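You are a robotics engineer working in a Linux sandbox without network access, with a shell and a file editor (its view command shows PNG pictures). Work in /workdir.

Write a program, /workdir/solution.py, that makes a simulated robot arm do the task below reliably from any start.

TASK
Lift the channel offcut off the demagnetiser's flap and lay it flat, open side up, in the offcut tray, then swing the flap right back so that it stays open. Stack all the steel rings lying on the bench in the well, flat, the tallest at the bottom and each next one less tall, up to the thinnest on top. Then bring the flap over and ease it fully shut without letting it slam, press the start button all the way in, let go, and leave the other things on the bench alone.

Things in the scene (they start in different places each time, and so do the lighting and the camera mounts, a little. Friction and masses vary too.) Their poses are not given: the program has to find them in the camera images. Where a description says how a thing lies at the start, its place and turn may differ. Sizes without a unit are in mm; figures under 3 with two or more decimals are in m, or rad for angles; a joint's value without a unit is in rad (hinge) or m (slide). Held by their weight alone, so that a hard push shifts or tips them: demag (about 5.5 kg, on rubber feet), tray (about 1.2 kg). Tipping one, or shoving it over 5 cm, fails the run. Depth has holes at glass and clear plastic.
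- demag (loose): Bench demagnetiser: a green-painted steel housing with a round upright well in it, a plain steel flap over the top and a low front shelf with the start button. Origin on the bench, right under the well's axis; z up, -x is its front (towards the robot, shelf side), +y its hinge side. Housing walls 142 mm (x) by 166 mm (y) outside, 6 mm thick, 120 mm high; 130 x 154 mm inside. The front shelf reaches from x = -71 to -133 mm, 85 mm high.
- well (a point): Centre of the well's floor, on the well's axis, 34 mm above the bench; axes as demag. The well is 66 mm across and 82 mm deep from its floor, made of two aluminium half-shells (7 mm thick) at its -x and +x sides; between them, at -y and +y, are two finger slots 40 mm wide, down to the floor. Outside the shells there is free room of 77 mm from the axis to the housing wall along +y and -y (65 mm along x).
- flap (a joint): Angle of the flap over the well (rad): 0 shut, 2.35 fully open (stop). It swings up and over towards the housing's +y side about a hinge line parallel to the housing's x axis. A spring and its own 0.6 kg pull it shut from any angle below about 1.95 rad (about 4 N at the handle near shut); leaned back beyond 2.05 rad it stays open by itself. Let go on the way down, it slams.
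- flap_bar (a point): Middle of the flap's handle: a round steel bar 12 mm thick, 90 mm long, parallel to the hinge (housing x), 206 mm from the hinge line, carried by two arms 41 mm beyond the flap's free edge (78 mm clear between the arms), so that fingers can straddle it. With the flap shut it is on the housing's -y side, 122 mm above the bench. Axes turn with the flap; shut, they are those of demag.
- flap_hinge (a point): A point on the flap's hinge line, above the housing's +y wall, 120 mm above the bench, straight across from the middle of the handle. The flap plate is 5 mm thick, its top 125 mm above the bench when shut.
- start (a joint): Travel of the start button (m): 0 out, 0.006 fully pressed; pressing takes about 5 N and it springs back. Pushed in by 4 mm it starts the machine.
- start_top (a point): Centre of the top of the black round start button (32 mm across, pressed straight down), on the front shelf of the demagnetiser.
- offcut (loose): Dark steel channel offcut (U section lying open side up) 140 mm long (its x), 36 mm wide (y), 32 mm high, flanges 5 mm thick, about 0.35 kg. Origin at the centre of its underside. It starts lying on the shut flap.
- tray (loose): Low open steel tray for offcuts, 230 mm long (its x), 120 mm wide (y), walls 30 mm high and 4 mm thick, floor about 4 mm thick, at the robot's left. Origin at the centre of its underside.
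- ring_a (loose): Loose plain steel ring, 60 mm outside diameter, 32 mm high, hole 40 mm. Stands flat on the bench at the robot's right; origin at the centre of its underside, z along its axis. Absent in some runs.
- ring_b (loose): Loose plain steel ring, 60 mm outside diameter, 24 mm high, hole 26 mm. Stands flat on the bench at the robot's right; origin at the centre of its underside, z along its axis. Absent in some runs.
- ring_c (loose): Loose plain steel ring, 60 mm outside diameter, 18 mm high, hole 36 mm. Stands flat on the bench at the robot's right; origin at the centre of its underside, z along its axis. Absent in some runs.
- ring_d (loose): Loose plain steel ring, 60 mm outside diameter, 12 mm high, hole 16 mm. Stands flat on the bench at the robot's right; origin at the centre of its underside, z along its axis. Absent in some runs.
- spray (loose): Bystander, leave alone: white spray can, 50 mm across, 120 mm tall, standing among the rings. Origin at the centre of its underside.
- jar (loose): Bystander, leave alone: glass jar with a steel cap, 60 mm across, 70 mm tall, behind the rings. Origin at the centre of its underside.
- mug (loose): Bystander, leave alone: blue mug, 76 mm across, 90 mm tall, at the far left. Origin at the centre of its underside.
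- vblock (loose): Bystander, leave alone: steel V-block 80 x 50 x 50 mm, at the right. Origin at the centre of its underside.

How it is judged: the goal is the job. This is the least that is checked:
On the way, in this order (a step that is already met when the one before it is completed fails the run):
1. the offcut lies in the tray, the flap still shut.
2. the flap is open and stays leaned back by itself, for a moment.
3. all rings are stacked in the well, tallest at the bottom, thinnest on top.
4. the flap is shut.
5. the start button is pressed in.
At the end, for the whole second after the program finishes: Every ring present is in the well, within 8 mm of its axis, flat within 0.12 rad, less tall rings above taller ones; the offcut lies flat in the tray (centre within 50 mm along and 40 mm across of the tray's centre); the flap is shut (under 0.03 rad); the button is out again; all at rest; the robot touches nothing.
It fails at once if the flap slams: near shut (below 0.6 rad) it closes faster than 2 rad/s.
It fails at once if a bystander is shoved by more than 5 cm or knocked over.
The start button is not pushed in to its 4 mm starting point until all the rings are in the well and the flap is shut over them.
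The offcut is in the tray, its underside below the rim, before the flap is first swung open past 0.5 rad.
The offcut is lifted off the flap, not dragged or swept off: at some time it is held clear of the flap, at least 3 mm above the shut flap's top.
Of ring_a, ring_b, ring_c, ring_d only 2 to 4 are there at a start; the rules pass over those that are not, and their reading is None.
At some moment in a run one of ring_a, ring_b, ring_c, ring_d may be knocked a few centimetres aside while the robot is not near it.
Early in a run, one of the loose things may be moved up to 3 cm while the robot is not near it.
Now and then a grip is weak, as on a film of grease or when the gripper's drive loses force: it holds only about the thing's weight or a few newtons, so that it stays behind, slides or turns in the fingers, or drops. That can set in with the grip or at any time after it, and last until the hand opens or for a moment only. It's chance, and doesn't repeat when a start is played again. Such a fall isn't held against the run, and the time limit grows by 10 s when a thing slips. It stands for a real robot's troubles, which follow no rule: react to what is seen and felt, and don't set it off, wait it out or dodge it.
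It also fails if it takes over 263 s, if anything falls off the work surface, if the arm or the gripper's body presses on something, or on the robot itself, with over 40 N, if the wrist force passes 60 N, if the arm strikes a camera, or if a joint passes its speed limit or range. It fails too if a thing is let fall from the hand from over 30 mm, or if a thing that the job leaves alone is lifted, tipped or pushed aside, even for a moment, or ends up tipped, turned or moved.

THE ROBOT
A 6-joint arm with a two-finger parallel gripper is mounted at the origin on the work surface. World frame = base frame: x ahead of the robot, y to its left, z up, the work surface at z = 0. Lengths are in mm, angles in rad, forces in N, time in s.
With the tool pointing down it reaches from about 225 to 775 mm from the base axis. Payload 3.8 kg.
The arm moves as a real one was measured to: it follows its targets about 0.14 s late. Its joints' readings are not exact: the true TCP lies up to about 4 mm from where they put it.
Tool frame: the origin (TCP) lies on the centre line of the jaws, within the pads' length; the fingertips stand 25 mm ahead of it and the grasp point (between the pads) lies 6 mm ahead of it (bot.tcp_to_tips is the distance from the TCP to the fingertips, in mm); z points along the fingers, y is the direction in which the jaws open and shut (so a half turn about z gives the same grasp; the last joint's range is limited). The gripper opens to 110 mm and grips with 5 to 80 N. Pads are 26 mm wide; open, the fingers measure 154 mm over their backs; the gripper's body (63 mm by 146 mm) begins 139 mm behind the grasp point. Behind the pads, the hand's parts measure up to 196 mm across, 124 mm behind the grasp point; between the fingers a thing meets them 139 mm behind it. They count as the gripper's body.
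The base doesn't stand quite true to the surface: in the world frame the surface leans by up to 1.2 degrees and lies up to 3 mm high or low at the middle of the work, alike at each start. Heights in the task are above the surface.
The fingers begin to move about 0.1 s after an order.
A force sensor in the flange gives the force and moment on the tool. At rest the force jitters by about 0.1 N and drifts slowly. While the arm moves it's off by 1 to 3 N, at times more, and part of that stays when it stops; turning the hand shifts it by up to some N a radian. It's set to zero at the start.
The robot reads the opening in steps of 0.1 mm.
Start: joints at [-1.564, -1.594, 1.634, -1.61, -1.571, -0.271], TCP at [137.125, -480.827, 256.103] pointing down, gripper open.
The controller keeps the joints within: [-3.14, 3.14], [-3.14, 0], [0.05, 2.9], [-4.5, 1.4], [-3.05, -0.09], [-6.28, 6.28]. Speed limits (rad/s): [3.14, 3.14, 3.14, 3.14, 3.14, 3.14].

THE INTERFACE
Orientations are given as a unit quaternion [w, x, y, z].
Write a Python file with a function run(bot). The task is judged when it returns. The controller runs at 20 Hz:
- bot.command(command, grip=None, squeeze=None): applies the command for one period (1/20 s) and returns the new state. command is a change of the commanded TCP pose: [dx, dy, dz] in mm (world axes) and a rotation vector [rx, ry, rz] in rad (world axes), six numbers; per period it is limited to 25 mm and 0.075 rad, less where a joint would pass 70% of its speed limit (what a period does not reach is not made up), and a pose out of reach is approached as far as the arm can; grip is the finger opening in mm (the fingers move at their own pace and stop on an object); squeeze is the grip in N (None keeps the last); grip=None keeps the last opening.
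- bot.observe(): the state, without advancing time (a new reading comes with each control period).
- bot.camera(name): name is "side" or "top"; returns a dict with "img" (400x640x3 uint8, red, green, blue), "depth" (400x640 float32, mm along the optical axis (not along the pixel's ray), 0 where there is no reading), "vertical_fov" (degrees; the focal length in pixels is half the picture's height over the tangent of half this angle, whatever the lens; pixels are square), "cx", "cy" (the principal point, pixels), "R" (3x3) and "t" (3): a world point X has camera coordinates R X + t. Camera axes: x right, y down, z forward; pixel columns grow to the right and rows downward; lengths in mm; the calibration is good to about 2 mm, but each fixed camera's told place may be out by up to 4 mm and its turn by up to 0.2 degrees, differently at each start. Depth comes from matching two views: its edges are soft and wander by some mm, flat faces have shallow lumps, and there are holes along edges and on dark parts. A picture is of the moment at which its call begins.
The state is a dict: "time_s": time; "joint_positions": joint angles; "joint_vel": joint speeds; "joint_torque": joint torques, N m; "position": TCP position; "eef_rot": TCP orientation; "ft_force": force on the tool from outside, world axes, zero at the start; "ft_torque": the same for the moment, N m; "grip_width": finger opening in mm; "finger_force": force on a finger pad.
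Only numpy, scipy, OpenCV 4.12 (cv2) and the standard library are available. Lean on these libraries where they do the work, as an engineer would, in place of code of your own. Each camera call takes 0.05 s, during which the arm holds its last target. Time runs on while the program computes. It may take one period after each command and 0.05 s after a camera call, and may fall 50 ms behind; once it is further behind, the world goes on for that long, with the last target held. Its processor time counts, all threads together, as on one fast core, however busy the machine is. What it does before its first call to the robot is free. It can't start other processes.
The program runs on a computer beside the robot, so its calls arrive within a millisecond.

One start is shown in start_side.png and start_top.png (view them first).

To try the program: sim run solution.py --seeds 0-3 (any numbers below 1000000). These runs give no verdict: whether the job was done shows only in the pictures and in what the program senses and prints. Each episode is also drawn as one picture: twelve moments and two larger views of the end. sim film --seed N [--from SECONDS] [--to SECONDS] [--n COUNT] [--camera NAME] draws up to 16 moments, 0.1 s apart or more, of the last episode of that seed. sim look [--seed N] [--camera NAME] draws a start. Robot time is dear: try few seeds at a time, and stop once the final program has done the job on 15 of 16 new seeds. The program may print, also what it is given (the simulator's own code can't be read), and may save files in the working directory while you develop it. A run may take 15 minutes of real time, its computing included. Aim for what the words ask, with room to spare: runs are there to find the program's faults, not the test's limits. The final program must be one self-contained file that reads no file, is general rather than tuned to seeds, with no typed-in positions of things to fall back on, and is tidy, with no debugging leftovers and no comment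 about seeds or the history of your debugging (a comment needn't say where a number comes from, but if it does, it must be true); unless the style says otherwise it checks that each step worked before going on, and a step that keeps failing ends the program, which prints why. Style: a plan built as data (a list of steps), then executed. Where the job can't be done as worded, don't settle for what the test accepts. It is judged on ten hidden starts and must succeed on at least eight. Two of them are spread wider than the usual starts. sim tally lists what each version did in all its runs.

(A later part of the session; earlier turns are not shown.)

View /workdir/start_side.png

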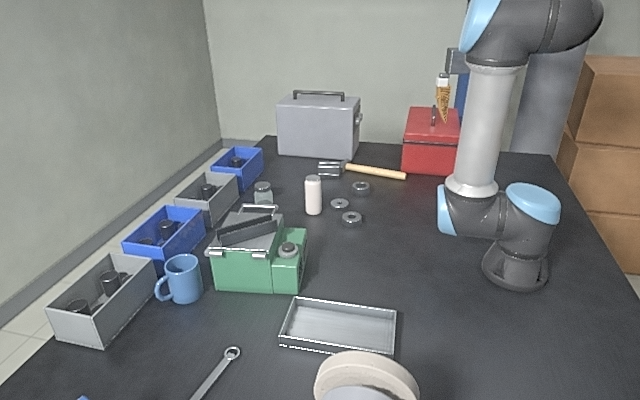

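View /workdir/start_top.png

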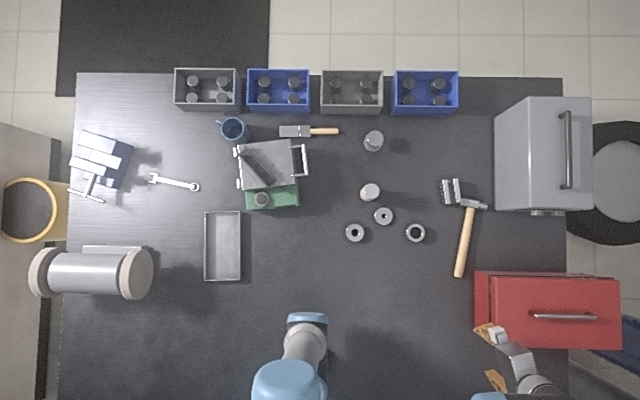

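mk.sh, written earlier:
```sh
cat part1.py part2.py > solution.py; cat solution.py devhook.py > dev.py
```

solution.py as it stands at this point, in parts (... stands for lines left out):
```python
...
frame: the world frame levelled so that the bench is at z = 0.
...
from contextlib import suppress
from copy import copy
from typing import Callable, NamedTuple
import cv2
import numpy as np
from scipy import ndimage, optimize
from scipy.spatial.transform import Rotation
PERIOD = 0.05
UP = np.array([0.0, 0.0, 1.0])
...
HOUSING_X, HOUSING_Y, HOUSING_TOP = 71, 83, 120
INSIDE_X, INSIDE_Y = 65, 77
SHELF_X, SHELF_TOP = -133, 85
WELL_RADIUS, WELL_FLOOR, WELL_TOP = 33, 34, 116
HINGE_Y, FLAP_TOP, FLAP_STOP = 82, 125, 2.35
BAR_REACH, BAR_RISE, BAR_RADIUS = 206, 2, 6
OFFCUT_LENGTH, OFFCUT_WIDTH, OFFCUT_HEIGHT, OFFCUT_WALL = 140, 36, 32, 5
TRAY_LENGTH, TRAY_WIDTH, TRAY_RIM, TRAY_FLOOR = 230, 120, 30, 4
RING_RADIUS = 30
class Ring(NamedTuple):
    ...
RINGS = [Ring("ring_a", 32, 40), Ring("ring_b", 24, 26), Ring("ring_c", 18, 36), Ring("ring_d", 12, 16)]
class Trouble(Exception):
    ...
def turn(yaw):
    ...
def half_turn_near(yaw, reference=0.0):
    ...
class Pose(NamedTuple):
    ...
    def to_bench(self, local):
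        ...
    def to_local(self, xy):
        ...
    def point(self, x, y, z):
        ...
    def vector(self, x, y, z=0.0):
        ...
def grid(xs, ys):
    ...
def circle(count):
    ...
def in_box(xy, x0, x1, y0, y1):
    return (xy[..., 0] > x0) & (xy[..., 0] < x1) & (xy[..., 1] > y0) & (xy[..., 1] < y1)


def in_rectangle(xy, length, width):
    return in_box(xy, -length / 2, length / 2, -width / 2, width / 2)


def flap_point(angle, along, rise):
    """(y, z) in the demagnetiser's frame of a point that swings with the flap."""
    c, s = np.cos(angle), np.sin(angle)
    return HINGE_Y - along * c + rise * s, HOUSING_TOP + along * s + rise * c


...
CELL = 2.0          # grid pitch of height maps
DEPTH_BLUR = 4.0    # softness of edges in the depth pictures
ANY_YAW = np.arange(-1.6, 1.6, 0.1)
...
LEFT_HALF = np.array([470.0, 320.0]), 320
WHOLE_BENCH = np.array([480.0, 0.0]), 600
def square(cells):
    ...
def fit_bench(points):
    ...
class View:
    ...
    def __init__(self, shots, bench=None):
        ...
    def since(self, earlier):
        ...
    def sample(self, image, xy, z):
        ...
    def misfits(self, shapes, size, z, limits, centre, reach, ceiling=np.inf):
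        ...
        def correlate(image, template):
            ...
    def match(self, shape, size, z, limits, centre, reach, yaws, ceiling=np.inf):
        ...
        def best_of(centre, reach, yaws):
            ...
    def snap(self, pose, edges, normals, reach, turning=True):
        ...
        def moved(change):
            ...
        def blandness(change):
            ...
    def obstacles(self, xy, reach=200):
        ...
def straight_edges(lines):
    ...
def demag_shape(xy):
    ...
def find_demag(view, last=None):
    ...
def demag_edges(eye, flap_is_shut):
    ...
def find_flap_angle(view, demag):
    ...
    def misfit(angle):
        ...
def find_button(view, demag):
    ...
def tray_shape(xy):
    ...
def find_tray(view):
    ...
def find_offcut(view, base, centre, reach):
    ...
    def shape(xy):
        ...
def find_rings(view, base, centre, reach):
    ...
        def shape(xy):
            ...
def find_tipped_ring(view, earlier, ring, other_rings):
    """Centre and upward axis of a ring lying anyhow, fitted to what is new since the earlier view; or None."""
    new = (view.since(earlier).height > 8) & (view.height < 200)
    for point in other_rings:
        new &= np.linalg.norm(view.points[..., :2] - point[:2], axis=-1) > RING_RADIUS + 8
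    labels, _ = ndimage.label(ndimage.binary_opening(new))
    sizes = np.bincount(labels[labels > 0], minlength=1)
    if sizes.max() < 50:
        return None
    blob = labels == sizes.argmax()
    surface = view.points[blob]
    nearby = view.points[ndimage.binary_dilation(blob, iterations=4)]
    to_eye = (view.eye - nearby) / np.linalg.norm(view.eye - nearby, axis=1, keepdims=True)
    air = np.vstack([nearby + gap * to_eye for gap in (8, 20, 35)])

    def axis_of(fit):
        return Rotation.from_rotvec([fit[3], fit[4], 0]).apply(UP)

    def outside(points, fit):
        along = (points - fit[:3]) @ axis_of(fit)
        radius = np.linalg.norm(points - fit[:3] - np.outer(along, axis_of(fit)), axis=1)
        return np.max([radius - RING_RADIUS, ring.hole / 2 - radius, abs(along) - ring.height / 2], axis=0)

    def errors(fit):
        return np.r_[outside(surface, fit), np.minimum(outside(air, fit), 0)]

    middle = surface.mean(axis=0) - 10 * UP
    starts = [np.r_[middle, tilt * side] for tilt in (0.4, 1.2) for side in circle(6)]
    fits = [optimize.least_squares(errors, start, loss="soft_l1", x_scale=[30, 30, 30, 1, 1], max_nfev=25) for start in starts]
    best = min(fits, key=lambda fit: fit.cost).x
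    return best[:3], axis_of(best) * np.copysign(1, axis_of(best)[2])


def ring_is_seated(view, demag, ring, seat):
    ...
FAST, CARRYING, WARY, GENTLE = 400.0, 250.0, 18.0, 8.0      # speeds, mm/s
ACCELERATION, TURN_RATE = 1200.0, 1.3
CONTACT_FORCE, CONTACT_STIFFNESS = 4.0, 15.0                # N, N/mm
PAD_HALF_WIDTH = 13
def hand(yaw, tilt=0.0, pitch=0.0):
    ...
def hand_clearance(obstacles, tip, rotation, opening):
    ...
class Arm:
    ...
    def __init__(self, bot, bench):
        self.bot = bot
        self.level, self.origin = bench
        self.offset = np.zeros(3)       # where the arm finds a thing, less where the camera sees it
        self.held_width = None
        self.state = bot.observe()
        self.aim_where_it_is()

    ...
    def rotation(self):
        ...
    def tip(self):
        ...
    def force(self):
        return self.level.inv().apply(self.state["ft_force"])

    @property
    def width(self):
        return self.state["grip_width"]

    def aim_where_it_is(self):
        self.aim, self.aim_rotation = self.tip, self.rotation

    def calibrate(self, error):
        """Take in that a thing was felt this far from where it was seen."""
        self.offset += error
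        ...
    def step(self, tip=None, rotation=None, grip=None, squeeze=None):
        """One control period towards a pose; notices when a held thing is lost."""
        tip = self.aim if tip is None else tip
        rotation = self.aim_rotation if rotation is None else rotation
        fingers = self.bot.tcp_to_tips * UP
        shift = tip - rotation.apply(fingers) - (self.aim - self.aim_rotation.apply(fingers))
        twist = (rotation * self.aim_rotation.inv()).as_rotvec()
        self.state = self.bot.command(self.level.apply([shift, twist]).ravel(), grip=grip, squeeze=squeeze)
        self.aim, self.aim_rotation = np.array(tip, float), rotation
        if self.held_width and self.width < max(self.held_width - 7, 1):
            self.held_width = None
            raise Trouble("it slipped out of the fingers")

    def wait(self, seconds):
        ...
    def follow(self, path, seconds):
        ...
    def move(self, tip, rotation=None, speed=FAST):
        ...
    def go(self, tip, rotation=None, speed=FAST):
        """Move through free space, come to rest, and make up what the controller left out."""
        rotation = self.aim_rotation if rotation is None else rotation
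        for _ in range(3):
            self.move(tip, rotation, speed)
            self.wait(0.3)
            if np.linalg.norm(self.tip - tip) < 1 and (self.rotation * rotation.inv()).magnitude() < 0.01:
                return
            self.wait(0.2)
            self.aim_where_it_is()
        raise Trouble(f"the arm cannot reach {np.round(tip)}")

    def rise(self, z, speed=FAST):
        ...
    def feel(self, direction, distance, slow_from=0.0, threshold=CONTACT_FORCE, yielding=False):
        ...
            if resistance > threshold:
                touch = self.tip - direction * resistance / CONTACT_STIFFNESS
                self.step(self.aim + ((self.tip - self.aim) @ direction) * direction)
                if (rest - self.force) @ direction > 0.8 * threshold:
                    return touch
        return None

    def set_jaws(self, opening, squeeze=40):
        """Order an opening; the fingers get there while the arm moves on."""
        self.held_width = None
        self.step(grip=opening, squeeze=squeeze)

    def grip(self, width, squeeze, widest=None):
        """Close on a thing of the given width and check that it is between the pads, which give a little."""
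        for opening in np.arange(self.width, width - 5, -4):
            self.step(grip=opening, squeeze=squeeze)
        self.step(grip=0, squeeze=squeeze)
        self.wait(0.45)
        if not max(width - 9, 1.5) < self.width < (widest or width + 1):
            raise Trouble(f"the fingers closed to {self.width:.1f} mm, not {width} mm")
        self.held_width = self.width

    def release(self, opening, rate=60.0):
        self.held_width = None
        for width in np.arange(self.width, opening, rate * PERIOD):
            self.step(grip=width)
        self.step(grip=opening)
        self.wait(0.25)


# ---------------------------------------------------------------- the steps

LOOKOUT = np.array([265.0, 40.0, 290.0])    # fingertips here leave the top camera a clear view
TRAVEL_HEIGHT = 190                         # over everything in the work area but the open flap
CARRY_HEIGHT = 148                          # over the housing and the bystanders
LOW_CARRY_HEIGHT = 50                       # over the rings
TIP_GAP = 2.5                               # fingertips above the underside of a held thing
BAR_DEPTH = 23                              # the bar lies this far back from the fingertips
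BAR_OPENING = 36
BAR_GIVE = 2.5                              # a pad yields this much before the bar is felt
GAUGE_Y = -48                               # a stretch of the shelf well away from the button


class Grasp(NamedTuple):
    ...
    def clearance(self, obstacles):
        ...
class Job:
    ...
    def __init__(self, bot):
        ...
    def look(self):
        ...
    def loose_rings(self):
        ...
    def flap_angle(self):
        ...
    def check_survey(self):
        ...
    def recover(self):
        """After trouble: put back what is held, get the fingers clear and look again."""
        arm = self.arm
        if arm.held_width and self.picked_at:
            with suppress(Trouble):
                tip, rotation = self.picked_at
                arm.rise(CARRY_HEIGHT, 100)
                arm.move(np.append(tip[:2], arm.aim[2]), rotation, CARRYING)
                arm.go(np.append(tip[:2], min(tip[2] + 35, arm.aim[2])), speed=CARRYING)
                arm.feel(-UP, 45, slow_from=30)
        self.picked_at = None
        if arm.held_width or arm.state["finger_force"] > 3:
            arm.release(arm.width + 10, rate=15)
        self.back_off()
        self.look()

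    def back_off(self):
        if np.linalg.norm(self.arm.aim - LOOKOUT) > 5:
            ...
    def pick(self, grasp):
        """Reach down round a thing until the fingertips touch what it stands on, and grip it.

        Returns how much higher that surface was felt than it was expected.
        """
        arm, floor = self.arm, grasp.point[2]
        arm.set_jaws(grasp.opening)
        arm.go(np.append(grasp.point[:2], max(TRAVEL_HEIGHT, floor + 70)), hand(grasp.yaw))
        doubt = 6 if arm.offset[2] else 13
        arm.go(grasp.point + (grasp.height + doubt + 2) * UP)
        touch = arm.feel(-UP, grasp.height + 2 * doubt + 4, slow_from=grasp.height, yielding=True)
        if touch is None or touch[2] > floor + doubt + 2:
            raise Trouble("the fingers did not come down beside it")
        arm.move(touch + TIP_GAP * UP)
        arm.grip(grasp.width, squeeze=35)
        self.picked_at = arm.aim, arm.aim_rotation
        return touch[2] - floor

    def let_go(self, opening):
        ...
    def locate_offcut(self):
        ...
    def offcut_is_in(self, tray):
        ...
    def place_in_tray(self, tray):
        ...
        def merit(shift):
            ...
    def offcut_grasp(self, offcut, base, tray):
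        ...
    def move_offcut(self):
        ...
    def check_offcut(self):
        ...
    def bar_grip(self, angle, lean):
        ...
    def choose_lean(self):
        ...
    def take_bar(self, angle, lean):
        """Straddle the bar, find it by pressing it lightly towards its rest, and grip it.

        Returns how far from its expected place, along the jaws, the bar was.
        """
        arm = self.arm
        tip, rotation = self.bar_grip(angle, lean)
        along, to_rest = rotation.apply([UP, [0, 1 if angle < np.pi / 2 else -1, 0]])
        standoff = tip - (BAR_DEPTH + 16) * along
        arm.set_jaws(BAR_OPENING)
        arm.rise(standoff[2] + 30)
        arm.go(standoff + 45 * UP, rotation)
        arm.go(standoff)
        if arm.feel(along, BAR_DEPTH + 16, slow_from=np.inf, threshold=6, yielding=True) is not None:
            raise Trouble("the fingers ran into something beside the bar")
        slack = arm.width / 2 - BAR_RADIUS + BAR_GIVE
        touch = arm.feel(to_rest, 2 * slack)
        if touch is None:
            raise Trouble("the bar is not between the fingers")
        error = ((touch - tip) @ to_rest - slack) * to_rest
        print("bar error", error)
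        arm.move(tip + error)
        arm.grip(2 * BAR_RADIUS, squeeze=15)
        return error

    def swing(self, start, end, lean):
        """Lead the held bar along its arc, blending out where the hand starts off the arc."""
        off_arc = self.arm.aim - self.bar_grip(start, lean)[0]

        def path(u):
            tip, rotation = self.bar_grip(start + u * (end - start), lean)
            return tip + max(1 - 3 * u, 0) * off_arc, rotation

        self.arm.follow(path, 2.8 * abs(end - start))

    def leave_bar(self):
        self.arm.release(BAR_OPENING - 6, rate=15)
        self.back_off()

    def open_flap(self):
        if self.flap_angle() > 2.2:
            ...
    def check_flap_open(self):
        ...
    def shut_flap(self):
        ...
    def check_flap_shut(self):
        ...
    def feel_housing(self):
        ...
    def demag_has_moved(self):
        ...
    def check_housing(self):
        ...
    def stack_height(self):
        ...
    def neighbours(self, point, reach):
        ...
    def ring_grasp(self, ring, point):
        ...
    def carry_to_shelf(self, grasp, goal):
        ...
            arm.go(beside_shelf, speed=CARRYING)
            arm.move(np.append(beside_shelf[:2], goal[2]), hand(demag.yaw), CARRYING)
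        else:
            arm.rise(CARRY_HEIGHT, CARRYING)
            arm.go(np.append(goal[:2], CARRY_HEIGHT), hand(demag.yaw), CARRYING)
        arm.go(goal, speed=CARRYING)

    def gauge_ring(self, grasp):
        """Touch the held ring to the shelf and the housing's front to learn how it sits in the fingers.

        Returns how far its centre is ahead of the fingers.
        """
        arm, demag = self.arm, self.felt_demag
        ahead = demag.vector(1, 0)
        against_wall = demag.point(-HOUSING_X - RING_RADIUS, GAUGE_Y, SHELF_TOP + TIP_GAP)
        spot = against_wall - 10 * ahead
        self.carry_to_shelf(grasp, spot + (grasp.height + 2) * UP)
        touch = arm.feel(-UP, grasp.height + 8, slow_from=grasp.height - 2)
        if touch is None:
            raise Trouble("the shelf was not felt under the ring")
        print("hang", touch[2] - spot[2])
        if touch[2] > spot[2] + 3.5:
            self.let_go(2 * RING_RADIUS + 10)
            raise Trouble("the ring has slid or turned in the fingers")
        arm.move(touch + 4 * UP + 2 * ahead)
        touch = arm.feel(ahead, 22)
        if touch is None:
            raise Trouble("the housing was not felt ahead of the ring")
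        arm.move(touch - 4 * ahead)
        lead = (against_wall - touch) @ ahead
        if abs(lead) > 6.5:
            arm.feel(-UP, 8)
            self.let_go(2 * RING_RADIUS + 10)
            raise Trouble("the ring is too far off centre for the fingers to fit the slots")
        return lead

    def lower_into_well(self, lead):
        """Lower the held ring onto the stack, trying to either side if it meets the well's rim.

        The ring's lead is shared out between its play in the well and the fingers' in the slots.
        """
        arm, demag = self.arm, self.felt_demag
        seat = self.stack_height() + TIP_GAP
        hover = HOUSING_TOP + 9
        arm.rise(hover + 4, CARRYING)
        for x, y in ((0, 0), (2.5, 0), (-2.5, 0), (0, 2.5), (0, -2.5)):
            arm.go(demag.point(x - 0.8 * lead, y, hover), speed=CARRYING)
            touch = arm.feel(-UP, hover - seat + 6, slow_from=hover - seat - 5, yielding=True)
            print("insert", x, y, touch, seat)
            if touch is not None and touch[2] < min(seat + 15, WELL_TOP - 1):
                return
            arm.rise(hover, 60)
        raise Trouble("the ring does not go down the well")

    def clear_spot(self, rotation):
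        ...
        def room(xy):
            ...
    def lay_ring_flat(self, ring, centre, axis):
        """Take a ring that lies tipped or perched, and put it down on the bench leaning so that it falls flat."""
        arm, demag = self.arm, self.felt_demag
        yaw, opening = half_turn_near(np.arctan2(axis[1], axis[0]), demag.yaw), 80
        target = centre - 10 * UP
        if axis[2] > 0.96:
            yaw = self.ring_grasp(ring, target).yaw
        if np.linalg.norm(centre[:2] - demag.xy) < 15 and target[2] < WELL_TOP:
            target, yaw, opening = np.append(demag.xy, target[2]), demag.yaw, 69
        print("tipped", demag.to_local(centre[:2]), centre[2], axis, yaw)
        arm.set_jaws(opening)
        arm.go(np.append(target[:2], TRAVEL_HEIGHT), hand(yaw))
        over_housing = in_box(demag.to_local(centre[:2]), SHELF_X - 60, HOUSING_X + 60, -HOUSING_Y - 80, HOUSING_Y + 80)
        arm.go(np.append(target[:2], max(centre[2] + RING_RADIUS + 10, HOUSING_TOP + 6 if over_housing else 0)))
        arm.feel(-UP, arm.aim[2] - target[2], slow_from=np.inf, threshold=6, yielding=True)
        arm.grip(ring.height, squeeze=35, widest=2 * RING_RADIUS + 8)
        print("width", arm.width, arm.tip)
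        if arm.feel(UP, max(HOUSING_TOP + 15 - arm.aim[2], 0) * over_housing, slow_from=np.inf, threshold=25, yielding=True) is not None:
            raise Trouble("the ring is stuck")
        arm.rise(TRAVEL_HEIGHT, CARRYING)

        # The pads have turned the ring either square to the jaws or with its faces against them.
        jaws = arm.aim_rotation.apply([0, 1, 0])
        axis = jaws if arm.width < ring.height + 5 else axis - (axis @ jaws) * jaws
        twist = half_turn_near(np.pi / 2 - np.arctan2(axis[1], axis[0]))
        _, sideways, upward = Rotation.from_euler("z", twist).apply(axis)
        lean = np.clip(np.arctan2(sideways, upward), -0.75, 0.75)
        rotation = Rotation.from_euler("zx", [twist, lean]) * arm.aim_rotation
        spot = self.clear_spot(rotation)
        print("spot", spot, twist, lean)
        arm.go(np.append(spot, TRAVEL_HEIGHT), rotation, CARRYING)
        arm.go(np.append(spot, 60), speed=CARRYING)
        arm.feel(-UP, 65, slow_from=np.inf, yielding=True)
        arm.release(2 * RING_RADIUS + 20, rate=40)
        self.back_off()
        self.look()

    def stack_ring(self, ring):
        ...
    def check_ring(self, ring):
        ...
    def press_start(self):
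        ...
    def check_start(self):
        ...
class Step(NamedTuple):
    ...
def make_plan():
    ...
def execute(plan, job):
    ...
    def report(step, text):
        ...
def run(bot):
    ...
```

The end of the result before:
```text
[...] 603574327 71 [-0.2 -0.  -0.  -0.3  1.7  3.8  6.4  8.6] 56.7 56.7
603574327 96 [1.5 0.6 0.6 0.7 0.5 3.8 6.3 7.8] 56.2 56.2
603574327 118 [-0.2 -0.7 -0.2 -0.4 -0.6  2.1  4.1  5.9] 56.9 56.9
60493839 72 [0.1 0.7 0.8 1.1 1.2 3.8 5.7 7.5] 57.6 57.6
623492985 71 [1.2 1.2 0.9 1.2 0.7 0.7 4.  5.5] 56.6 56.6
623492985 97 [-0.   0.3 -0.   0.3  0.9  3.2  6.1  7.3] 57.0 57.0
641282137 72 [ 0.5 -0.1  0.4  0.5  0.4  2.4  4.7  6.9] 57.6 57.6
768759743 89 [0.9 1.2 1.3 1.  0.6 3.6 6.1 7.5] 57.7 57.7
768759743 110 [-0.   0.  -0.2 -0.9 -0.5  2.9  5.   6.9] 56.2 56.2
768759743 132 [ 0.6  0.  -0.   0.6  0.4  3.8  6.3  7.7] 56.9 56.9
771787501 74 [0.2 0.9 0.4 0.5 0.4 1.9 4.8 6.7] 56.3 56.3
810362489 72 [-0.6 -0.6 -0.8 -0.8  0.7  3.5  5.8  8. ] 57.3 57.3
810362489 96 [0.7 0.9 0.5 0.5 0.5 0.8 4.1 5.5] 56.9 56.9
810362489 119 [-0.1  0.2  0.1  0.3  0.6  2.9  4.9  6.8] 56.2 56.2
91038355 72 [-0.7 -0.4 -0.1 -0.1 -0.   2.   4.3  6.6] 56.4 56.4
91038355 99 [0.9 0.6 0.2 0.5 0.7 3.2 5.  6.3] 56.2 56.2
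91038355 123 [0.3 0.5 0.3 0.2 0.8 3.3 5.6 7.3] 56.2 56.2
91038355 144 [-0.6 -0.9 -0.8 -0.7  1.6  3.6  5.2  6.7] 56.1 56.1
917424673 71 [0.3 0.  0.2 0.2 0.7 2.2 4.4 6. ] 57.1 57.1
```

```bash
cd /workdir; python3 - <<'E'
import re
s=open('part1.py').read()
s=s.replace("(view.since(earlier).height > 8) & (view.height < 200)","(view.since(earlier).height > 8) & (abs(view.height - 100) < 100) & within_reach(view.points)")
s=s.replace("if sizes.max() < 50:","if not 50 < sizes.max() < 600:")
s=s.replace('''    return best[:3], axis_of(best)''','''    if np.median(abs(outside(surface, best))) > 4:
        return None
    return best[:3], axis_of(best)''')
s=s.replace('''def flap_point''','''def within_reach(point):
    radius = np.hypot(point[..., 0], point[..., 1])
    return (radius > 210) & (radius < 900)


def flap_point''')
open('part1.py','w').write(s)

s=open('part2.py').read()
s=s.replace('''        rotation = self.aim_rotation if rotation is None else rotation
        for _ in range(3):
''','''        rotation = self.aim_rotation if rotation is None else rotation
        for _ in range(3 if within_reach(tip) else 0):
''')
a=s.index('    def grip(self');b=s.index('    def release')
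s=s[:a]+'''    def grip(self, width, squeeze, widest=None):
        """Close on a thing and check that it is between the pads, which give a little, and firmly held."""
        self.squeeze = squeeze
        for _ in range(3):
            for opening in np.arange(self.width, width - 5, -4):
                self.step(grip=opening, squeeze=squeeze)
            self.step(grip=0, squeeze=squeeze)
            self.wait(0.45)
            if not max(width - 9, 1.5) < self.width < (widest or width + 1):
                raise Trouble(f"the fingers closed to {self.width:.1f} mm, not {width} mm")
            if not self.grip_is_weak:
                self.held_width = self.width
                return
            self.release(self.width + 8, rate=20)
        raise Trouble("the grip is too weak")

'''+s[b:]
s=s.replace('''    def aim_where_it_is''','''    @property
    def grip_is_weak(self):
        return self.state["finger_force"] < 0.7 * self.squeeze

    def aim_where_it_is''').replace('''        self.held_width = None
        self.state = bot''','''        self.held_width = None          # the opening at which a thing is being held
        self.squeeze = 0
        self.state = bot''').replace('''    def set_jaws(self, opening, squeeze=40):''','''    def set_jaws(self, opening):''').replace("self.step(grip=opening, squeeze=squeeze)\n\n    def grip(","self.step(grip=opening, squeeze=40)\n\n    def grip(")
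open('part2.py','w').write(s)

s=open('part3.py').read()
s=s.replace('''                arm.rise(CARRY_HEIGHT, 100)
                arm.move(np.append(tip[:2], arm.aim[2]), rotation, CARRYING)
                arm.go(np.append(tip[:2], min(tip[2] + 35, arm.aim[2])), speed=CARRYING)
                arm.feel(-UP, 45, slow_from=30)
''','''                arm.rise(TRAVEL_HEIGHT, 150)
                arm.go(np.append(tip[:2], arm.aim[2]), rotation, CARRYING)
                arm.go(tip + 55 * UP, speed=CARRYING)
                arm.feel(-UP, 65, slow_from=50)
''').replace('''        self.back_off()
        self.look()

    def back_off''','''        self.back_off()
        arm.wait(0.5)
        self.look()

    def back_off''')
s=s.replace("squeeze=35","SQUEEZE").replace("squeeze=15","BAR_SQUEEZE").replace("BAR_DEPTH = 23 ","SQUEEZE, BAR_SQUEEZE = 35, 15               # N; the bar has to turn between the pads\nBAR_DEPTH = 23 ")
a=s.index('    def gauge_ring');b=s.index('    def lower_into_well')
s=s[:a]+'''    def gauge_ring(self, grasp):
        """Touch the held ring to the shelf and the housing's front to learn how it sits in the fingers.

        If it has slid, is far off centre or is weakly held, it is gripped afresh there.
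        Returns its lead: how far its centre is ahead of the fingers.
        """
        arm, demag = self.arm, self.felt_demag
        ahead = demag.vector(1, 0)
        against_wall = demag.point(-HOUSING_X - RING_RADIUS, GAUGE_Y, SHELF_TOP + TIP_GAP + 1)
        self.carry_to_shelf(grasp, against_wall - 10 * ahead + (grasp.height + 1) * UP)
        lead = 0.0
        for _ in range(3):
            above = arm.aim[2] - against_wall[2]
            touch = arm.feel(-UP, above + 6, slow_from=above - 4)
            if touch is None:
                raise Trouble("the shelf was not felt under the ring")
            print("hang", touch[2] - against_wall[2])
            if lead or touch[2] > against_wall[2] + 2.5 or arm.grip_is_weak:
                print("REGRIP", lead, arm.state["finger_force"])
                arm.release(grasp.width + 10)
                arm.go(np.append(touch[:2], against_wall[2] - 1) + lead * ahead, speed=60)
                arm.grip(grasp.width, SQUEEZE)
            arm.rise(against_wall[2] + 4)
            touch = arm.feel(ahead, 24)
            if touch is None:
                raise Trouble("the housing was not felt ahead of the ring")
            arm.move(touch - 4 * ahead)
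            lead = (against_wall - touch) @ ahead
            if abs(lead) < 6 and not arm.grip_is_weak:
                return lead
        raise Trouble("the ring does not sit firm and centred in the fingers")

'''+s[b:]
s=s.replace('''            arm.rise(hover, 60)
''','''            arm.rise(hover, 60)
            if touch is None or touch[2] < WELL_TOP - 1:
                break
''')
s=s.replace('''            target, yaw, opening = np.append(demag.xy, target[2]), demag.yaw, 69''','''            target, yaw, opening = demag.point(0, demag.to_local(centre[:2])[1], target[2]), demag.yaw, 69''').replace("np.linalg.norm(centre[:2] - demag.xy) < 15","np.linalg.norm(centre[:2] - demag.xy) < 25").replace("target = centre - 10 * UP","target = centre - 8 * UP")
s=s.replace('''        arm.feel(-UP, arm.aim[2] - target[2], slow_from=np.inf, threshold=6, yielding=True)
''','''        touch = arm.feel(-UP, arm.aim[2] - target[2], slow_from=np.inf, threshold=8, yielding=True)
        if touch is not None:
            arm.move(touch + TIP_GAP * UP)
            if touch[2] > centre[2] + 3:
                raise Trouble("the fingers cannot get round it where it has fallen")
''')
s=s.replace("2.8 * abs(end - start)","2.5 * abs(end - start)")
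open('part3.py','w').write(s)
E
sh mk.sh; cat solution.py
```

```text
"""Load and start the bench demagnetiser.

The job is a list of steps (make_plan), each an action and a check, carried out by execute.
Things are found in the top camera's pictures; where the camera is not exact enough, the
fingers feel for the surface. Lengths are in mm and angles in rad. Places are in the bench
frame: the world frame levelled so that the bench is at z = 0.
"""
from contextlib import suppress
from copy import copy
from typing import Callable, NamedTuple

import cv2
import numpy as np
from scipy import ndimage, optimize
from scipy.spatial.transform import Rotation

PERIOD = 0.05
UP = np.array([0.0, 0.0, 1.0])

# The demagnetiser, in its own frame.
HOUSING_X, HOUSING_Y, HOUSING_TOP = 71, 83, 120
INSIDE_X, INSIDE_Y = 65, 77
SHELF_X, SHELF_TOP = -133, 85
WELL_RADIUS, WELL_FLOOR, WELL_TOP = 33, 34, 116
HINGE_Y, FLAP_TOP, FLAP_STOP = 82, 125, 2.35
BAR_REACH, BAR_RISE, BAR_RADIUS = 206, 2, 6

OFFCUT_LENGTH, OFFCUT_WIDTH, OFFCUT_HEIGHT, OFFCUT_WALL = 140, 36, 32, 5
TRAY_LENGTH, TRAY_WIDTH, TRAY_RIM, TRAY_FLOOR = 230, 120, 30, 4
RING_RADIUS = 30


class Ring(NamedTuple):
    name: str
    height: float
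    hole: float


RINGS = [Ring("ring_a", 32, 40), Ring("ring_b", 24, 26), Ring("ring_c", 18, 36), Ring("ring_d", 12, 16)]


class Trouble(Exception):
    """A step did not work; the message says why."""


# ---------------------------------------------------------------- geometry

def turn(yaw):
    return np.array([[np.cos(yaw), -np.sin(yaw)], [np.sin(yaw), np.cos(yaw)]])


def half_turn_near(yaw, reference=0.0):
    """yaw, give or take half turns, as near as possible to the reference."""
    return reference + (yaw - reference + np.pi / 2) % np.pi - np.pi / 2


class Pose(NamedTuple):
    """Place and turn of a thing on the bench."""
    xy: np.ndarray
    yaw: float = 0.0

    def to_bench(self, local):
        return np.asarray(local, float) @ turn(self.yaw).T + self.xy

    def to_local(self, xy):
        return (xy - self.xy) @ turn(self.yaw)

    def point(self, x, y, z):
        return np.append(self.to_bench([x, y]), z)

    def vector(self, x, y, z=0.0):
        return np.append(turn(self.yaw) @ [x, y], z)


def grid(xs, ys):
    return np.stack(np.meshgrid(xs, ys, indexing="ij"), axis=-1).astype(float)


def circle(count):
    angles = np.linspace(0, 2 * np.pi, count, endpoint=False)
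    return np.c_[np.cos(angles), np.sin(angles)]


def in_box(xy, x0, x1, y0, y1):
    return (xy[..., 0] > x0) & (xy[..., 0] < x1) & (xy[..., 1] > y0) & (xy[..., 1] < y1)


def in_rectangle(xy, length, width):
    return in_box(xy, -length / 2, length / 2, -width / 2, width / 2)


def within_reach(point):
    radius = np.hypot(point[..., 0], point[..., 1])
    return (radius > 210) & (radius < 900)


def flap_point(angle, along, rise):
    """(y, z) in the demagnetiser's frame of a point that swings with the flap."""
    c, s = np.cos(angle), np.sin(angle)
    return HINGE_Y - along * c + rise * s, HOUSING_TOP + along * s + rise * c


# ---------------------------------------------------------------- seeing

CELL = 2.0          # grid pitch of height maps
DEPTH_BLUR = 4.0    # softness of edges in the depth pictures
ANY_YAW = np.arange(-1.6, 1.6, 0.1)

# Areas to search, as centre and reach; they cover what the arm can get at.
LEFT_HALF = np.array([470.0, 320.0]), 320
WHOLE_BENCH = np.array([480.0, 0.0]), 600


def square(cells):
    """A grid reaching this many cells to each side of the origin."""
    span = np.arange(-cells, cells + 1) * CELL
    return grid(span, span)


def fit_bench(points):
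    """Rotation and origin of the bench frame, from points in the world frame."""
    points = points[(abs(points[:, 2]) < 30) & (np.hypot(points[:, 0], points[:, 1]) < 850)][::5]
    terms = np.c_[points[:, :2], np.ones(len(points))]
    keep = np.ones(len(points), bool)
    for tolerance in (10, 6, 4, 3, 3):
        plane = np.linalg.lstsq(terms[keep], points[keep, 2], rcond=None)[0]
        keep = abs(points[:, 2] - terms @ plane) < tolerance
    return Rotation.from_rotvec([plane[1], -plane[0], 0]), plane[2] * UP


class View:
    """The mean of a few pictures from one camera, with each pixel's place in the bench frame."""

    def __init__(self, shots, bench=None):
        shot = shots[0]
        self.colour = np.mean([s["img"] for s in shots], axis=0, dtype=np.float32)
        depths = np.array([s["depth"] for s in shots])
        readings = (depths > 0).sum(axis=0)
        nearest = ndimage.distance_transform_edt(readings == 0, return_distances=False, return_indices=True)
        depth = (depths.sum(axis=0) / np.maximum(readings, 1))[tuple(nearest)]
        focal = depth.shape[0] / 2 / np.tan(np.radians(shot["vertical_fov"]) / 2)
        lens = np.array([[focal, 0, shot["cx"]], [0, focal, shot["cy"]], [0, 0, 1]])
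        rows, columns = np.indices(depth.shape)
        pixels = np.dstack([columns * depth, rows * depth, depth])
        world = (pixels @ np.linalg.inv(lens).T - shot["t"]) @ shot["R"]
        self.bench = bench or fit_bench(world[readings > 0])
        level, origin = self.bench[0].as_matrix(), self.bench[1]
        self.points = (world - origin) @ level
        self.height = self.points[..., 2].astype(np.float32)
        self.eye = (-shot["t"] @ shot["R"] - origin) @ level
        self.projection = lens @ np.c_[shot["R"] @ level, shot["R"] @ origin + shot["t"]]

    def since(self, earlier):
        """This view with heights counted from what an earlier one shows, so that only new things stand out."""
        change = copy(self)
        change.height = self.height - earlier.height
        return change

    def sample(self, image, xy, z):
        """What the image shows where the points (xy, z) would appear."""
        p = self.projection
        uvw = xy @ p[:, :2].T + np.multiply.outer(z, p[:, 2]) + p[:, 3]
        uv = (uvw[..., :2] / uvw[..., 2:]).astype(np.float32)
        if uv.ndim == 2:
            return cv2.remap(image, uv[None], None, cv2.INTER_LINEAR)[0]
        return cv2.remap(image, uv, None, cv2.INTER_LINEAR)

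    def misfits(self, shapes, size, z, limits, centre, reach, ceiling=np.inf):
        """For each shape, how badly it fits the heights at each place near centre; and those places.

        shape(xy) gives the heights of a thing and where they count, within size of its origin.
        The heights are looked up on the level z and compared between the two limits. Whatever
        is above the ceiling is taken for a neighbour and left out, if enough remains to go by.
        """
        spread, extent = int(reach / CELL), int(size / CELL)
        seen = self.sample(self.height, square(spread + extent) + centre, z)
        clear = np.float32(~ndimage.binary_dilation(seen > ceiling, iterations=3))
        seen = (np.clip(seen, *limits) - np.float32(limits[0])) * clear

        def correlate(image, template):
            return cv2.matchTemplate(image, np.float32(template), cv2.TM_CCORR)

        maps = []
        for shape in shapes:
            heights, counts = shape(square(extent))
            template = np.clip(cv2.GaussianBlur(np.float32(heights), None, DEPTH_BLUR / CELL), *limits) - limits[0]
            errors = (correlate(seen ** 2, counts) - 2 * correlate(seen, counts * template)
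                      + correlate(clear, counts * template ** 2))
            area = correlate(clear, counts)
            maps.append(np.where(area > 0.6 * counts.sum(), np.sqrt(abs(errors) / np.maximum(area, 1)), np.inf))
        return np.array(maps), square(spread) + centre

    def match(self, shape, size, z, limits, centre, reach, yaws, ceiling=np.inf):
        """The pose at which a shape best fits the heights, and its misfit there."""
        def best_of(centre, reach, yaws):
            turned = [lambda xy, yaw=yaw: shape(xy @ turn(yaw)) for yaw in yaws]
            maps, places = self.misfits(turned, size, z, limits, centre, reach, ceiling)
            best = np.unravel_index(maps.argmin(), maps.shape)
            return Pose(places[best[1:]], yaws[best[0]]), maps[best]

        rough, _ = best_of(centre, reach, yaws)
        return best_of(rough.xy, 10, rough.yaw + np.linspace(-0.8, 0.8, 9) * (yaws[1] - yaws[0]))

    def snap(self, pose, edges, normals, reach, turning=True):
        """Shift a pose a little so that the thing's edges lie on edges in the colour picture."""
        both_sides = np.r_[edges[:, :2] + 1.7 * normals, edges[:, :2] - 1.7 * normals]
        z = np.tile(edges[:, 2], 2)

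        def moved(change):
            return Pose(pose.xy + change[:2], pose.yaw + (change[2] / 100 if turning else 0))

        def blandness(change):
            outer, inner = np.split(self.sample(self.colour, moved(change).to_bench(both_sides), z), 2)
            return -np.sqrt(np.linalg.norm(outer - inner, axis=1) + 5).mean()

        count = 3 if turning else 2
        shifts = np.arange(-reach, reach + 1, 1.5)
        start = min((np.array([x, y, 0])[:count] for x in shifts for y in shifts), key=blandness)
        simplex = start + np.r_[np.zeros((1, count)), np.eye(count)]
        options = {"initial_simplex": simplex, "xatol": 0.1, "fatol": 0.01}
        return moved(optimize.minimize(blandness, start, method="Nelder-Mead", options=options).x)

    def obstacles(self, xy, reach=200):
        """Points that stand up from the bench near xy, the robot left out."""
        robot = ndimage.binary_dilation(self.height > 285, iterations=4)
        points = self.points[(self.height > 7) & ~robot]
        return points[np.linalg.norm(points[:, :2] - xy, axis=1) < reach]


def straight_edges(lines):
    """Points and normals along level lines (x0, y0, x1, y1, z)."""
    points, normals = [], []
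    for x0, y0, x1, y1, z in lines:
        length = np.hypot(x1 - x0, y1 - y0)
        points.append(np.linspace([x0, y0, z], [x1, y1, z], int(length / 3)))
        normals.append(np.tile([(y1 - y0) / length, (x0 - x1) / length], (len(points[-1]), 1)))
    return np.vstack(points), np.vstack(normals)


def demag_shape(xy):
    housing = in_rectangle(xy, 2 * HOUSING_X, 2 * HOUSING_Y)
    shelf = in_box(xy, SHELF_X, -HOUSING_X, -HOUSING_Y, HOUSING_Y)
    surround = in_box(xy, SHELF_X - 15, HOUSING_X + 15, -HOUSING_Y - 15, HOUSING_Y + 15)
    changes_with_flap = in_box(xy, -INSIDE_X, INSIDE_X, -INSIDE_Y, 200) | in_box(xy, -85, 85, INSIDE_Y, 200)
    return housing * HOUSING_TOP + shelf * SHELF_TOP, surround & ~changes_with_flap


def find_demag(view, last=None):
    if last:
        centre, reach, yaws = last.xy, 40, last.yaw + np.arange(-0.24, 0.25, 0.08)
    else:
        red, green, blue = np.moveaxis(view.colour, 2, 0)
        shelf = (green > 1.06 * np.maximum(red, blue)) & (abs(view.height - SHELF_TOP) < 6)
        shelf = ndimage.binary_opening(shelf, iterations=2)
        if not shelf.any():
            raise Trouble("the demagnetiser is not to be seen")
        centre, reach, yaws = np.median(view.points[shelf][:, :2], axis=0), 140, np.arange(-1.2, 1.21, 0.08)
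    pose, misfit = view.match(demag_shape, 180, SHELF_TOP + 10, (65, 105), centre, reach, yaws)
    if misfit > 15:
        raise Trouble("nothing in view has the demagnetiser's shape")
    flap_is_shut = np.median(view.sample(view.height, pose.to_bench([[x, -58] for x in range(-40, 41, 10)]), FLAP_TOP)) > 100
    return view.snap(pose, *demag_edges(pose.to_local(view.eye[:2]), flap_is_shut), reach=9)


def demag_edges(eye, flap_is_shut):
    """Points and normals of the edges that show from above the place eye, in the demagnetiser's frame."""
    x, y = HOUSING_X, HOUSING_Y
    top = FLAP_TOP - 2 if flap_is_shut else HOUSING_TOP
    lines = [(x, -y, x, y, top), (-x, -y, -x, y, top), (-x, -y, x, -y, top), (-x, y, x, y, top),
             (SHELF_X, -y, SHELF_X, y, SHELF_TOP), (SHELF_X, -y, -x, -y, SHELF_TOP), (SHELF_X, y, -x, y, SHELF_TOP)]
    if eye[1] < -y:
        lines.append((SHELF_X, -y, x, -y, 0))
    if flap_is_shut:
        return straight_edges(lines)
    points, normals = straight_edges(lines + [(-INSIDE_X, -INSIDE_Y, INSIDE_X, -INSIDE_Y, top)])
    arcs = circle(200)[abs(circle(200)[:, 0]) > 0.65]
    shells = [np.c_[radius * arcs, np.full(len(arcs), WELL_TOP)] for radius in (WELL_RADIUS, WELL_RADIUS + 7)]
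    return np.vstack([points, *shells]), np.vstack([normals, arcs, arcs])


def find_flap_angle(view, demag):
    plate = grid(np.arange(-50, 51, 10), np.arange(70, 151, 10)).reshape(-1, 2)

    def misfit(angle):
        y, z = flap_point(angle, plate[:, 1], FLAP_TOP - HOUSING_TOP if angle < np.pi / 2 else 0)
        return np.median(abs(view.sample(view.height, demag.to_bench(np.c_[plate[:, 0], y]), z) - z))

    return min(np.arange(0, FLAP_STOP + 0.1, 0.01), key=misfit)


def find_button(view, demag):
    """Centre of the button's top, in the demagnetiser's frame."""
    spots = grid(np.arange(SHELF_X + 8, -HOUSING_X - 9), np.arange(-HOUSING_Y + 8, HOUSING_Y - 7))
    heights = view.sample(view.height, demag.to_bench(spots), SHELF_TOP + 15)
    raised = ndimage.binary_opening(heights > SHELF_TOP + 10, iterations=5)
    if not raised.any():
        raise Trouble("the start button is not to be seen")
    centre = spots[raised].mean(axis=0)
    return np.append(centre, np.median(heights[np.linalg.norm(spots - centre, axis=-1) < 9]))


def tray_shape(xy):
    outside = in_rectangle(xy, TRAY_LENGTH, TRAY_WIDTH)
    inside = in_rectangle(xy, TRAY_LENGTH - 10, TRAY_WIDTH - 10)
    walls = in_rectangle(xy, TRAY_LENGTH + 12, TRAY_WIDTH + 12) & ~in_rectangle(xy, TRAY_LENGTH - 40, TRAY_WIDTH - 40)
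    return np.where(inside, TRAY_FLOOR, outside * TRAY_RIM), walls


def find_tray(view):
    pose, misfit = view.match(tray_shape, 140, 22, (0, 14), *LEFT_HALF, ANY_YAW, ceiling=60)
    if misfit > 5.5:
        raise Trouble("the tray is not to be seen")
    return pose


def find_offcut(view, base, centre, reach):
    """The offcut lying open side up on the level base, or None."""
    def shape(xy):
        outside = in_rectangle(xy, OFFCUT_LENGTH, OFFCUT_WIDTH)
        groove = in_rectangle(xy, OFFCUT_LENGTH, OFFCUT_WIDTH - 11)
        return base + np.where(groove, OFFCUT_WALL, outside * OFFCUT_HEIGHT), in_rectangle(xy, OFFCUT_LENGTH + 20, OFFCUT_WIDTH + 20)

    z = base + 25
    pose, _ = view.match(shape, 86, z, (base, base + 20), centre, reach, ANY_YAW, ceiling=base + 70)
    lines = grid(np.arange(-55, 56, 5), np.arange(-32, 33, 2))
    heights = view.sample(view.height, pose.to_bench(lines), z) - base
    left, groove, right = heights[:, :14].max(axis=1), heights[:, 13:20].min(axis=1), heights[:, 19:].max(axis=1)
    flanges = np.minimum(left, right)
    is_channel = np.percentile(flanges, 20) > 15 and np.median(flanges - groove) > 8
    return pose if is_channel and np.median(heights[:, [0, -1]], axis=0).min() < 10 else None


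def find_rings(view, base, centre, reach):
    """Where each ring that lies flat on the level base is, by ring."""
    maps = []
    for ring in RINGS:
        def shape(xy):
            radius = np.linalg.norm(xy, axis=-1)
< truncated lines 339-810 >
...), lean)
            return tip + max(1 - 3 * u, 0) * off_arc, rotation

        self.arm.follow(path, 2.5 * abs(end - start))

    def leave_bar(self):
        self.arm.release(BAR_OPENING - 6, rate=15)
        self.back_off()

    def open_flap(self):
        if self.flap_angle() > 2.2:
            return
        lean = self.choose_lean()
        error = self.take_bar(0, lean)
        across = self.demag.vector(0, 1)
        self.arm.calibrate(across * (error @ across) / np.cos(lean) ** 2)
        self.swing(0, FLAP_STOP - 0.02, lean)
        self.leave_bar()

    def check_flap_open(self):
        self.look()
        if self.flap_angle() <= 2.2:
            raise Trouble(f"the flap stands at {self.flap_angle():.2f} rad")

    def shut_flap(self):
        if self.loose_rings():
            raise Trouble("there is still a ring outside the well")
        if self.flap_angle() < 0.03:
            return
        lean = self.choose_lean()
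        self.take_bar(FLAP_STOP, lean)
        self.swing(FLAP_STOP, 0.04, lean)
        if self.arm.feel(-UP, 25, threshold=8) is None:
            raise Trouble("the flap did not come to rest")
        self.leave_bar()

    def check_flap_shut(self):
        self.look()
        if self.flap_angle() >= 0.03:
            raise Trouble(f"the flap stands at {self.flap_angle():.2f} rad")

    # The well

    def feel_housing(self):
        """Touch the four inner walls to learn where the arm finds the well's axis."""
        arm, demag = self.arm, self.demag
        seen = demag.point(0, 0, HOUSING_TOP - 12)
        centre = seen
        arm.set_jaws(104)
        arm.go(centre + 70 * UP, hand(demag.yaw))
        arm.go(centre + 20 * UP)
        if arm.feel(-UP, 20, slow_from=np.inf) is not None:
            raise Trouble("the fingers did not get into the housing")
        for axis, room in ((demag.vector(0, 1), INSIDE_Y - 60), (demag.vector(1, 0), INSIDE_X - PAD_HALF_WIDTH)):
            touches, doubt = [], 17
            for side in (1, -1):
                arm.go(centre + side * (room - doubt) * axis, speed=150)
                touch = arm.feel(side * axis, 2 * doubt + 4, slow_from=doubt - 8)
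                if touch is None:
                    raise Trouble("a wall of the housing was not felt")
                touches.append(centre + ((touch - centre) @ axis - side * room) * axis)
                centre, doubt = np.mean(touches, axis=0), 4
            print("walls disagree", np.linalg.norm(touches[0] - touches[1]))
            if np.linalg.norm(touches[0] - touches[1]) > 4:
                raise Trouble("the housing's walls were not felt their known distance apart")
            arm.move(centre, speed=150)
        arm.calibrate(centre - seen)
        self.felt_demag = demag

    def demag_has_moved(self):
        felt, now = self.felt_demag, self.demag
        return np.linalg.norm(now.xy - felt.xy) > 2.5 or abs(now.yaw - felt.yaw) > 0.03

    def check_housing(self):
        self.look()
        if self.demag_has_moved():
            raise Trouble("the demagnetiser moved meanwhile")
        self.view_before_pick = self.view

    # The rings

    def stack_height(self):
        return WELL_FLOOR + sum(ring.height for ring in self.stack)

    def neighbours(self, point, reach):
        """What stands around the ring at point."""
        around = self.view.obstacles(point[:2], reach)
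        return around[(np.linalg.norm(around[:, :2] - point[:2], axis=1) > RING_RADIUS + 9) & (around[:, 2] > point[2] + 7)]

    def ring_grasp(self, ring, point):
        """The grasp with which the hand best clears the ring's neighbours."""
        around = self.neighbours(point, 200)
        grasps = [Grasp(point, self.demag.yaw + twist, ring.height, 2 * RING_RADIUS, opening)
                  for twist in np.arange(-1.6, 1.61, 0.1) for opening in (72, 82)]
        best = max(grasps, key=lambda g: min(g.clearance(around), 22) + 0.4 * g.opening - 2 * abs(g.yaw - self.demag.yaw))
        print("grasp", best, best.clearance(around))
        if best.clearance(around) < 1:
            raise Trouble("there is no room for the hand round the ring")
        return best

    def carry_to_shelf(self, grasp, goal):
        """Bring the held ring to goal over the shelf, keeping low if the way is clear, in case it drops."""
        arm, demag = self.arm, self.felt_demag
        start = np.append(grasp.point[:2], LOW_CARRY_HEIGHT)
        beside_shelf = demag.point(SHELF_X + 10, -HOUSING_Y - 75, LOW_CARRY_HEIGHT)
        around = self.neighbours(grasp.point, np.linalg.norm(beside_shelf - start) + 150)
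        around = around[around[:, 2] > LOW_CARRY_HEIGHT - 8]
        way = [(tip, grasp.yaw) for tip in np.linspace(start, beside_shelf, 25)]
        way += [(beside_shelf, yaw) for yaw in np.linspace(grasp.yaw, demag.yaw, 6)]
        room = min(min(hand_clearance(around, tip, hand(yaw), grasp.width),
                       np.linalg.norm(around[:, :2] - tip[:2], axis=1).min(initial=np.inf) - RING_RADIUS) for tip, yaw in way)
        print("low room", room)
        if grasp.point[2] == 0 and room > 15:
            arm.rise(LOW_CARRY_HEIGHT, CARRYING)
            arm.go(beside_shelf, speed=CARRYING)
            arm.move(np.append(beside_shelf[:2], goal[2]), hand(demag.yaw), CARRYING)
        else:
            arm.rise(CARRY_HEIGHT, CARRYING)
            arm.go(np.append(goal[:2], CARRY_HEIGHT), hand(demag.yaw), CARRYING)
        arm.go(goal, speed=CARRYING)

    def gauge_ring(self, grasp):
        """Touch the held ring to the shelf and the housing's front to learn how it sits in the fingers.

        If it has slid, is far off centre or is weakly held, it is gripped afresh there.
        Returns its lead: how far its centre is ahead of the fingers.
        """
        arm, demag = self.arm, self.felt_demag
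        ahead = demag.vector(1, 0)
        against_wall = demag.point(-HOUSING_X - RING_RADIUS, GAUGE_Y, SHELF_TOP + TIP_GAP + 1)
        self.carry_to_shelf(grasp, against_wall - 10 * ahead + (grasp.height + 1) * UP)
        lead = 0.0
        for _ in range(3):
            above = arm.aim[2] - against_wall[2]
            touch = arm.feel(-UP, above + 6, slow_from=above - 4)
            if touch is None:
                raise Trouble("the shelf was not felt under the ring")
            print("hang", touch[2] - against_wall[2])
            if lead or touch[2] > against_wall[2] + 2.5 or arm.grip_is_weak:
                print("REGRIP", lead, arm.state["finger_force"])
                arm.release(grasp.width + 10)
                arm.go(np.append(touch[:2], against_wall[2] - 1) + lead * ahead, speed=60)
                arm.grip(grasp.width, SQUEEZE)
            arm.rise(against_wall[2] + 4)
            touch = arm.feel(ahead, 24)
            if touch is None:
                raise Trouble("the housing was not felt ahead of the ring")
            arm.move(touch - 4 * ahead)
            lead = (against_wall - touch) @ ahead
            if abs(lead) < 6 and not arm.grip_is_weak:
                return lead
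        raise Trouble("the ring does not sit firm and centred in the fingers")

    def lower_into_well(self, lead):
        """Lower the held ring onto the stack, trying to either side if it meets the well's rim.

        The ring's lead is shared out between its play in the well and the fingers' in the slots.
        """
        arm, demag = self.arm, self.felt_demag
        seat = self.stack_height() + TIP_GAP
        hover = HOUSING_TOP + 9
        arm.rise(hover + 4, CARRYING)
        for x, y in ((0, 0), (2.5, 0), (-2.5, 0), (0, 2.5), (0, -2.5)):
            arm.go(demag.point(x - 0.8 * lead, y, hover), speed=CARRYING)
            touch = arm.feel(-UP, hover - seat + 6, slow_from=hover - seat - 5, yielding=True)
            print("insert", x, y, touch, seat)
            if touch is not None and touch[2] < min(seat + 15, WELL_TOP - 1):
                return
            arm.rise(hover, 60)
            if touch is None or touch[2] < WELL_TOP - 1:
                break
        raise Trouble("the ring does not go down the well")

    def clear_spot(self, rotation):
        """A place on the right of the bench with room for a ring and for the hand turned this way."""
        def room(xy):
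            around = self.view.obstacles(xy, 300)
            to_ring = np.linalg.norm(around[:, :2] - xy, axis=1).min(initial=np.inf) - RING_RADIUS
            return min(to_ring, hand_clearance(around, np.append(xy, 10), rotation, 2 * RING_RADIUS + 20))

        return max(grid(range(340, 621, 40), range(-380, -59, 40)).reshape(-1, 2), key=room)

    def lay_ring_flat(self, ring, centre, axis):
        """Take a ring that lies tipped or perched, and put it down on the bench leaning so that it falls flat."""
        arm, demag = self.arm, self.felt_demag
        yaw, opening = half_turn_near(np.arctan2(axis[1], axis[0]), demag.yaw), 80
        target = centre - 8 * UP
        if axis[2] > 0.96:
            yaw = self.ring_grasp(ring, target).yaw
        if np.linalg.norm(centre[:2] - demag.xy) < 25 and target[2] < WELL_TOP:
            target, yaw, opening = demag.point(0, demag.to_local(centre[:2])[1], target[2]), demag.yaw, 69
        print("tipped", demag.to_local(centre[:2]), centre[2], axis, yaw)
        arm.set_jaws(opening)
        arm.go(np.append(target[:2], TRAVEL_HEIGHT), hand(yaw))
        over_housing = in_box(demag.to_local(centre[:2]), SHELF_X - 60, HOUSING_X + 60, -HOUSING_Y - 80, HOUSING_Y + 80)
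        arm.go(np.append(target[:2], max(centre[2] + RING_RADIUS + 10, HOUSING_TOP + 6 if over_housing else 0)))
        touch = arm.feel(-UP, arm.aim[2] - target[2], slow_from=np.inf, threshold=8, yielding=True)
        if touch is not None:
            arm.move(touch + TIP_GAP * UP)
            if touch[2] > centre[2] + 3:
                raise Trouble("the fingers cannot get round it where it has fallen")
        arm.grip(ring.height, SQUEEZE, widest=2 * RING_RADIUS + 8)
        print("width", arm.width, arm.tip)
        if arm.feel(UP, max(HOUSING_TOP + 15 - arm.aim[2], 0) * over_housing, slow_from=np.inf, threshold=25, yielding=True) is not None:
            raise Trouble("the ring is stuck")
        arm.rise(TRAVEL_HEIGHT, CARRYING)

        # The pads have turned the ring either square to the jaws or with its faces against them.
        jaws = arm.aim_rotation.apply([0, 1, 0])
        axis = jaws if arm.width < ring.height + 5 else axis - (axis @ jaws) * jaws
        twist = half_turn_near(np.pi / 2 - np.arctan2(axis[1], axis[0]))
        _, sideways, upward = Rotation.from_euler("z", twist).apply(axis)
        lean = np.clip(np.arctan2(sideways, upward), -0.75, 0.75)
        rotation = Rotation.from_euler("zx", [twist, lean]) * arm.aim_rotation
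        spot = self.clear_spot(rotation)
        print("spot", spot, twist, lean)
        arm.go(np.append(spot, TRAVEL_HEIGHT), rotation, CARRYING)
        arm.go(np.append(spot, 60), speed=CARRYING)
        arm.feel(-UP, 65, slow_from=np.inf, yielding=True)
        arm.release(2 * RING_RADIUS + 20, rate=40)
        self.back_off()
        self.look()

    def stack_ring(self, ring):
        arm = self.arm
        if self.demag_has_moved():
            self.feel_housing()
            self.check_housing()
        loose = self.loose_rings()
        if ring not in self.rings_seen:
            return
        if ring not in loose:
            if ring_is_seated(self.view, self.demag, ring, self.stack_height()):
                return
            tipped = find_tipped_ring(self.view, self.view_before_pick, ring, loose.values())
            if not tipped:
                raise Trouble("it is nowhere to be seen")
            self.lay_ring_flat(ring, *tipped)
            loose = self.loose_rings()
            if ring not in loose:
                raise Trouble("it is still not lying flat")
        self.view_before_pick = self.view
        grasp = self.ring_grasp(ring, loose[ring])
        self.pick(grasp)
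        lead = self.gauge_ring(grasp)
        print("lead", lead)
        self.lower_into_well(lead)
        self.let_go(2 * RING_RADIUS + 7)
        arm.rise(HOUSING_TOP + 10, 120)

    def check_ring(self, ring):
        if ring not in self.rings_seen:
            return "not there"
        self.look()
        if not ring_is_seated(self.view, self.demag, ring, self.stack_height()):
            raise Trouble("it is not lying flat on top of the stack")
        self.stack.append(ring)

    # The button

    def press_start(self):
        """Press until the button's spring gives way to its hard stop."""
        arm = self.arm
        button = self.demag.point(*find_button(self.view, self.demag))
        arm.set_jaws(0)
        arm.go(np.append(button[:2], TRAVEL_HEIGHT), hand(self.demag.yaw))
        arm.go(button + 8 * UP)
        stop = arm.feel(-UP, 22, threshold=12)
        arm.wait(0.3)
        print("button", button, stop)
        if stop is None or stop[2] > button[2] - 4:
            raise Trouble("the button did not go in")
        arm.rise(button[2] + 15, 40)
        self.button_top = button[2]

    def check_start(self):
        self.look()
        print("button after", find_button(self.view, self.demag))
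        if find_button(self.view, self.demag)[2] < self.button_top - 3:
            raise Trouble("the button has not come back out")


# ---------------------------------------------------------------- the plan

class Step(NamedTuple):
    name: str
    act: Callable
    check: Callable
    args: tuple = ()
    tries: int = 4


def make_plan():
    tallest_first = sorted(RINGS, key=lambda ring: -ring.height)
    return [
        Step("survey the bench", Job.look, Job.check_survey),
        Step("lay the offcut in the tray", Job.move_offcut, Job.check_offcut),
        Step("open the flap", Job.open_flap, Job.check_flap_open),
        Step("find the well by touch", Job.feel_housing, Job.check_housing),
        *[Step(f"stack {ring.name}", Job.stack_ring, Job.check_ring, (ring,), tries=5) for ring in tallest_first],
        Step("shut the flap", Job.shut_flap, Job.check_flap_shut),
        Step("press start", Job.press_start, Job.check_start),
    ]


def execute(plan, job):
    """Carry out each step until its check passes; stop at a step that keeps failing."""
    def report(step, text):
        print(f"{job.arm.state['time_s']:5.1f} s  {step.name}: {text}", job.arm.offset)

    for step in plan:
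        for _ in range(step.tries):
            try:
                step.act(job, *step.args)
                report(step, step.check(job, *step.args) or "done")
                break
            except Trouble as trouble:
                reason = str(trouble)
                report(step, reason)
                with suppress(Trouble):
                    job.recover()
        else:
            print(f"Stopped: could not {step.name} in {step.tries} tries, because {reason}.")
            return
    print("Finished.")


def run(bot):
    execute(make_plan(), Job(bot))
```

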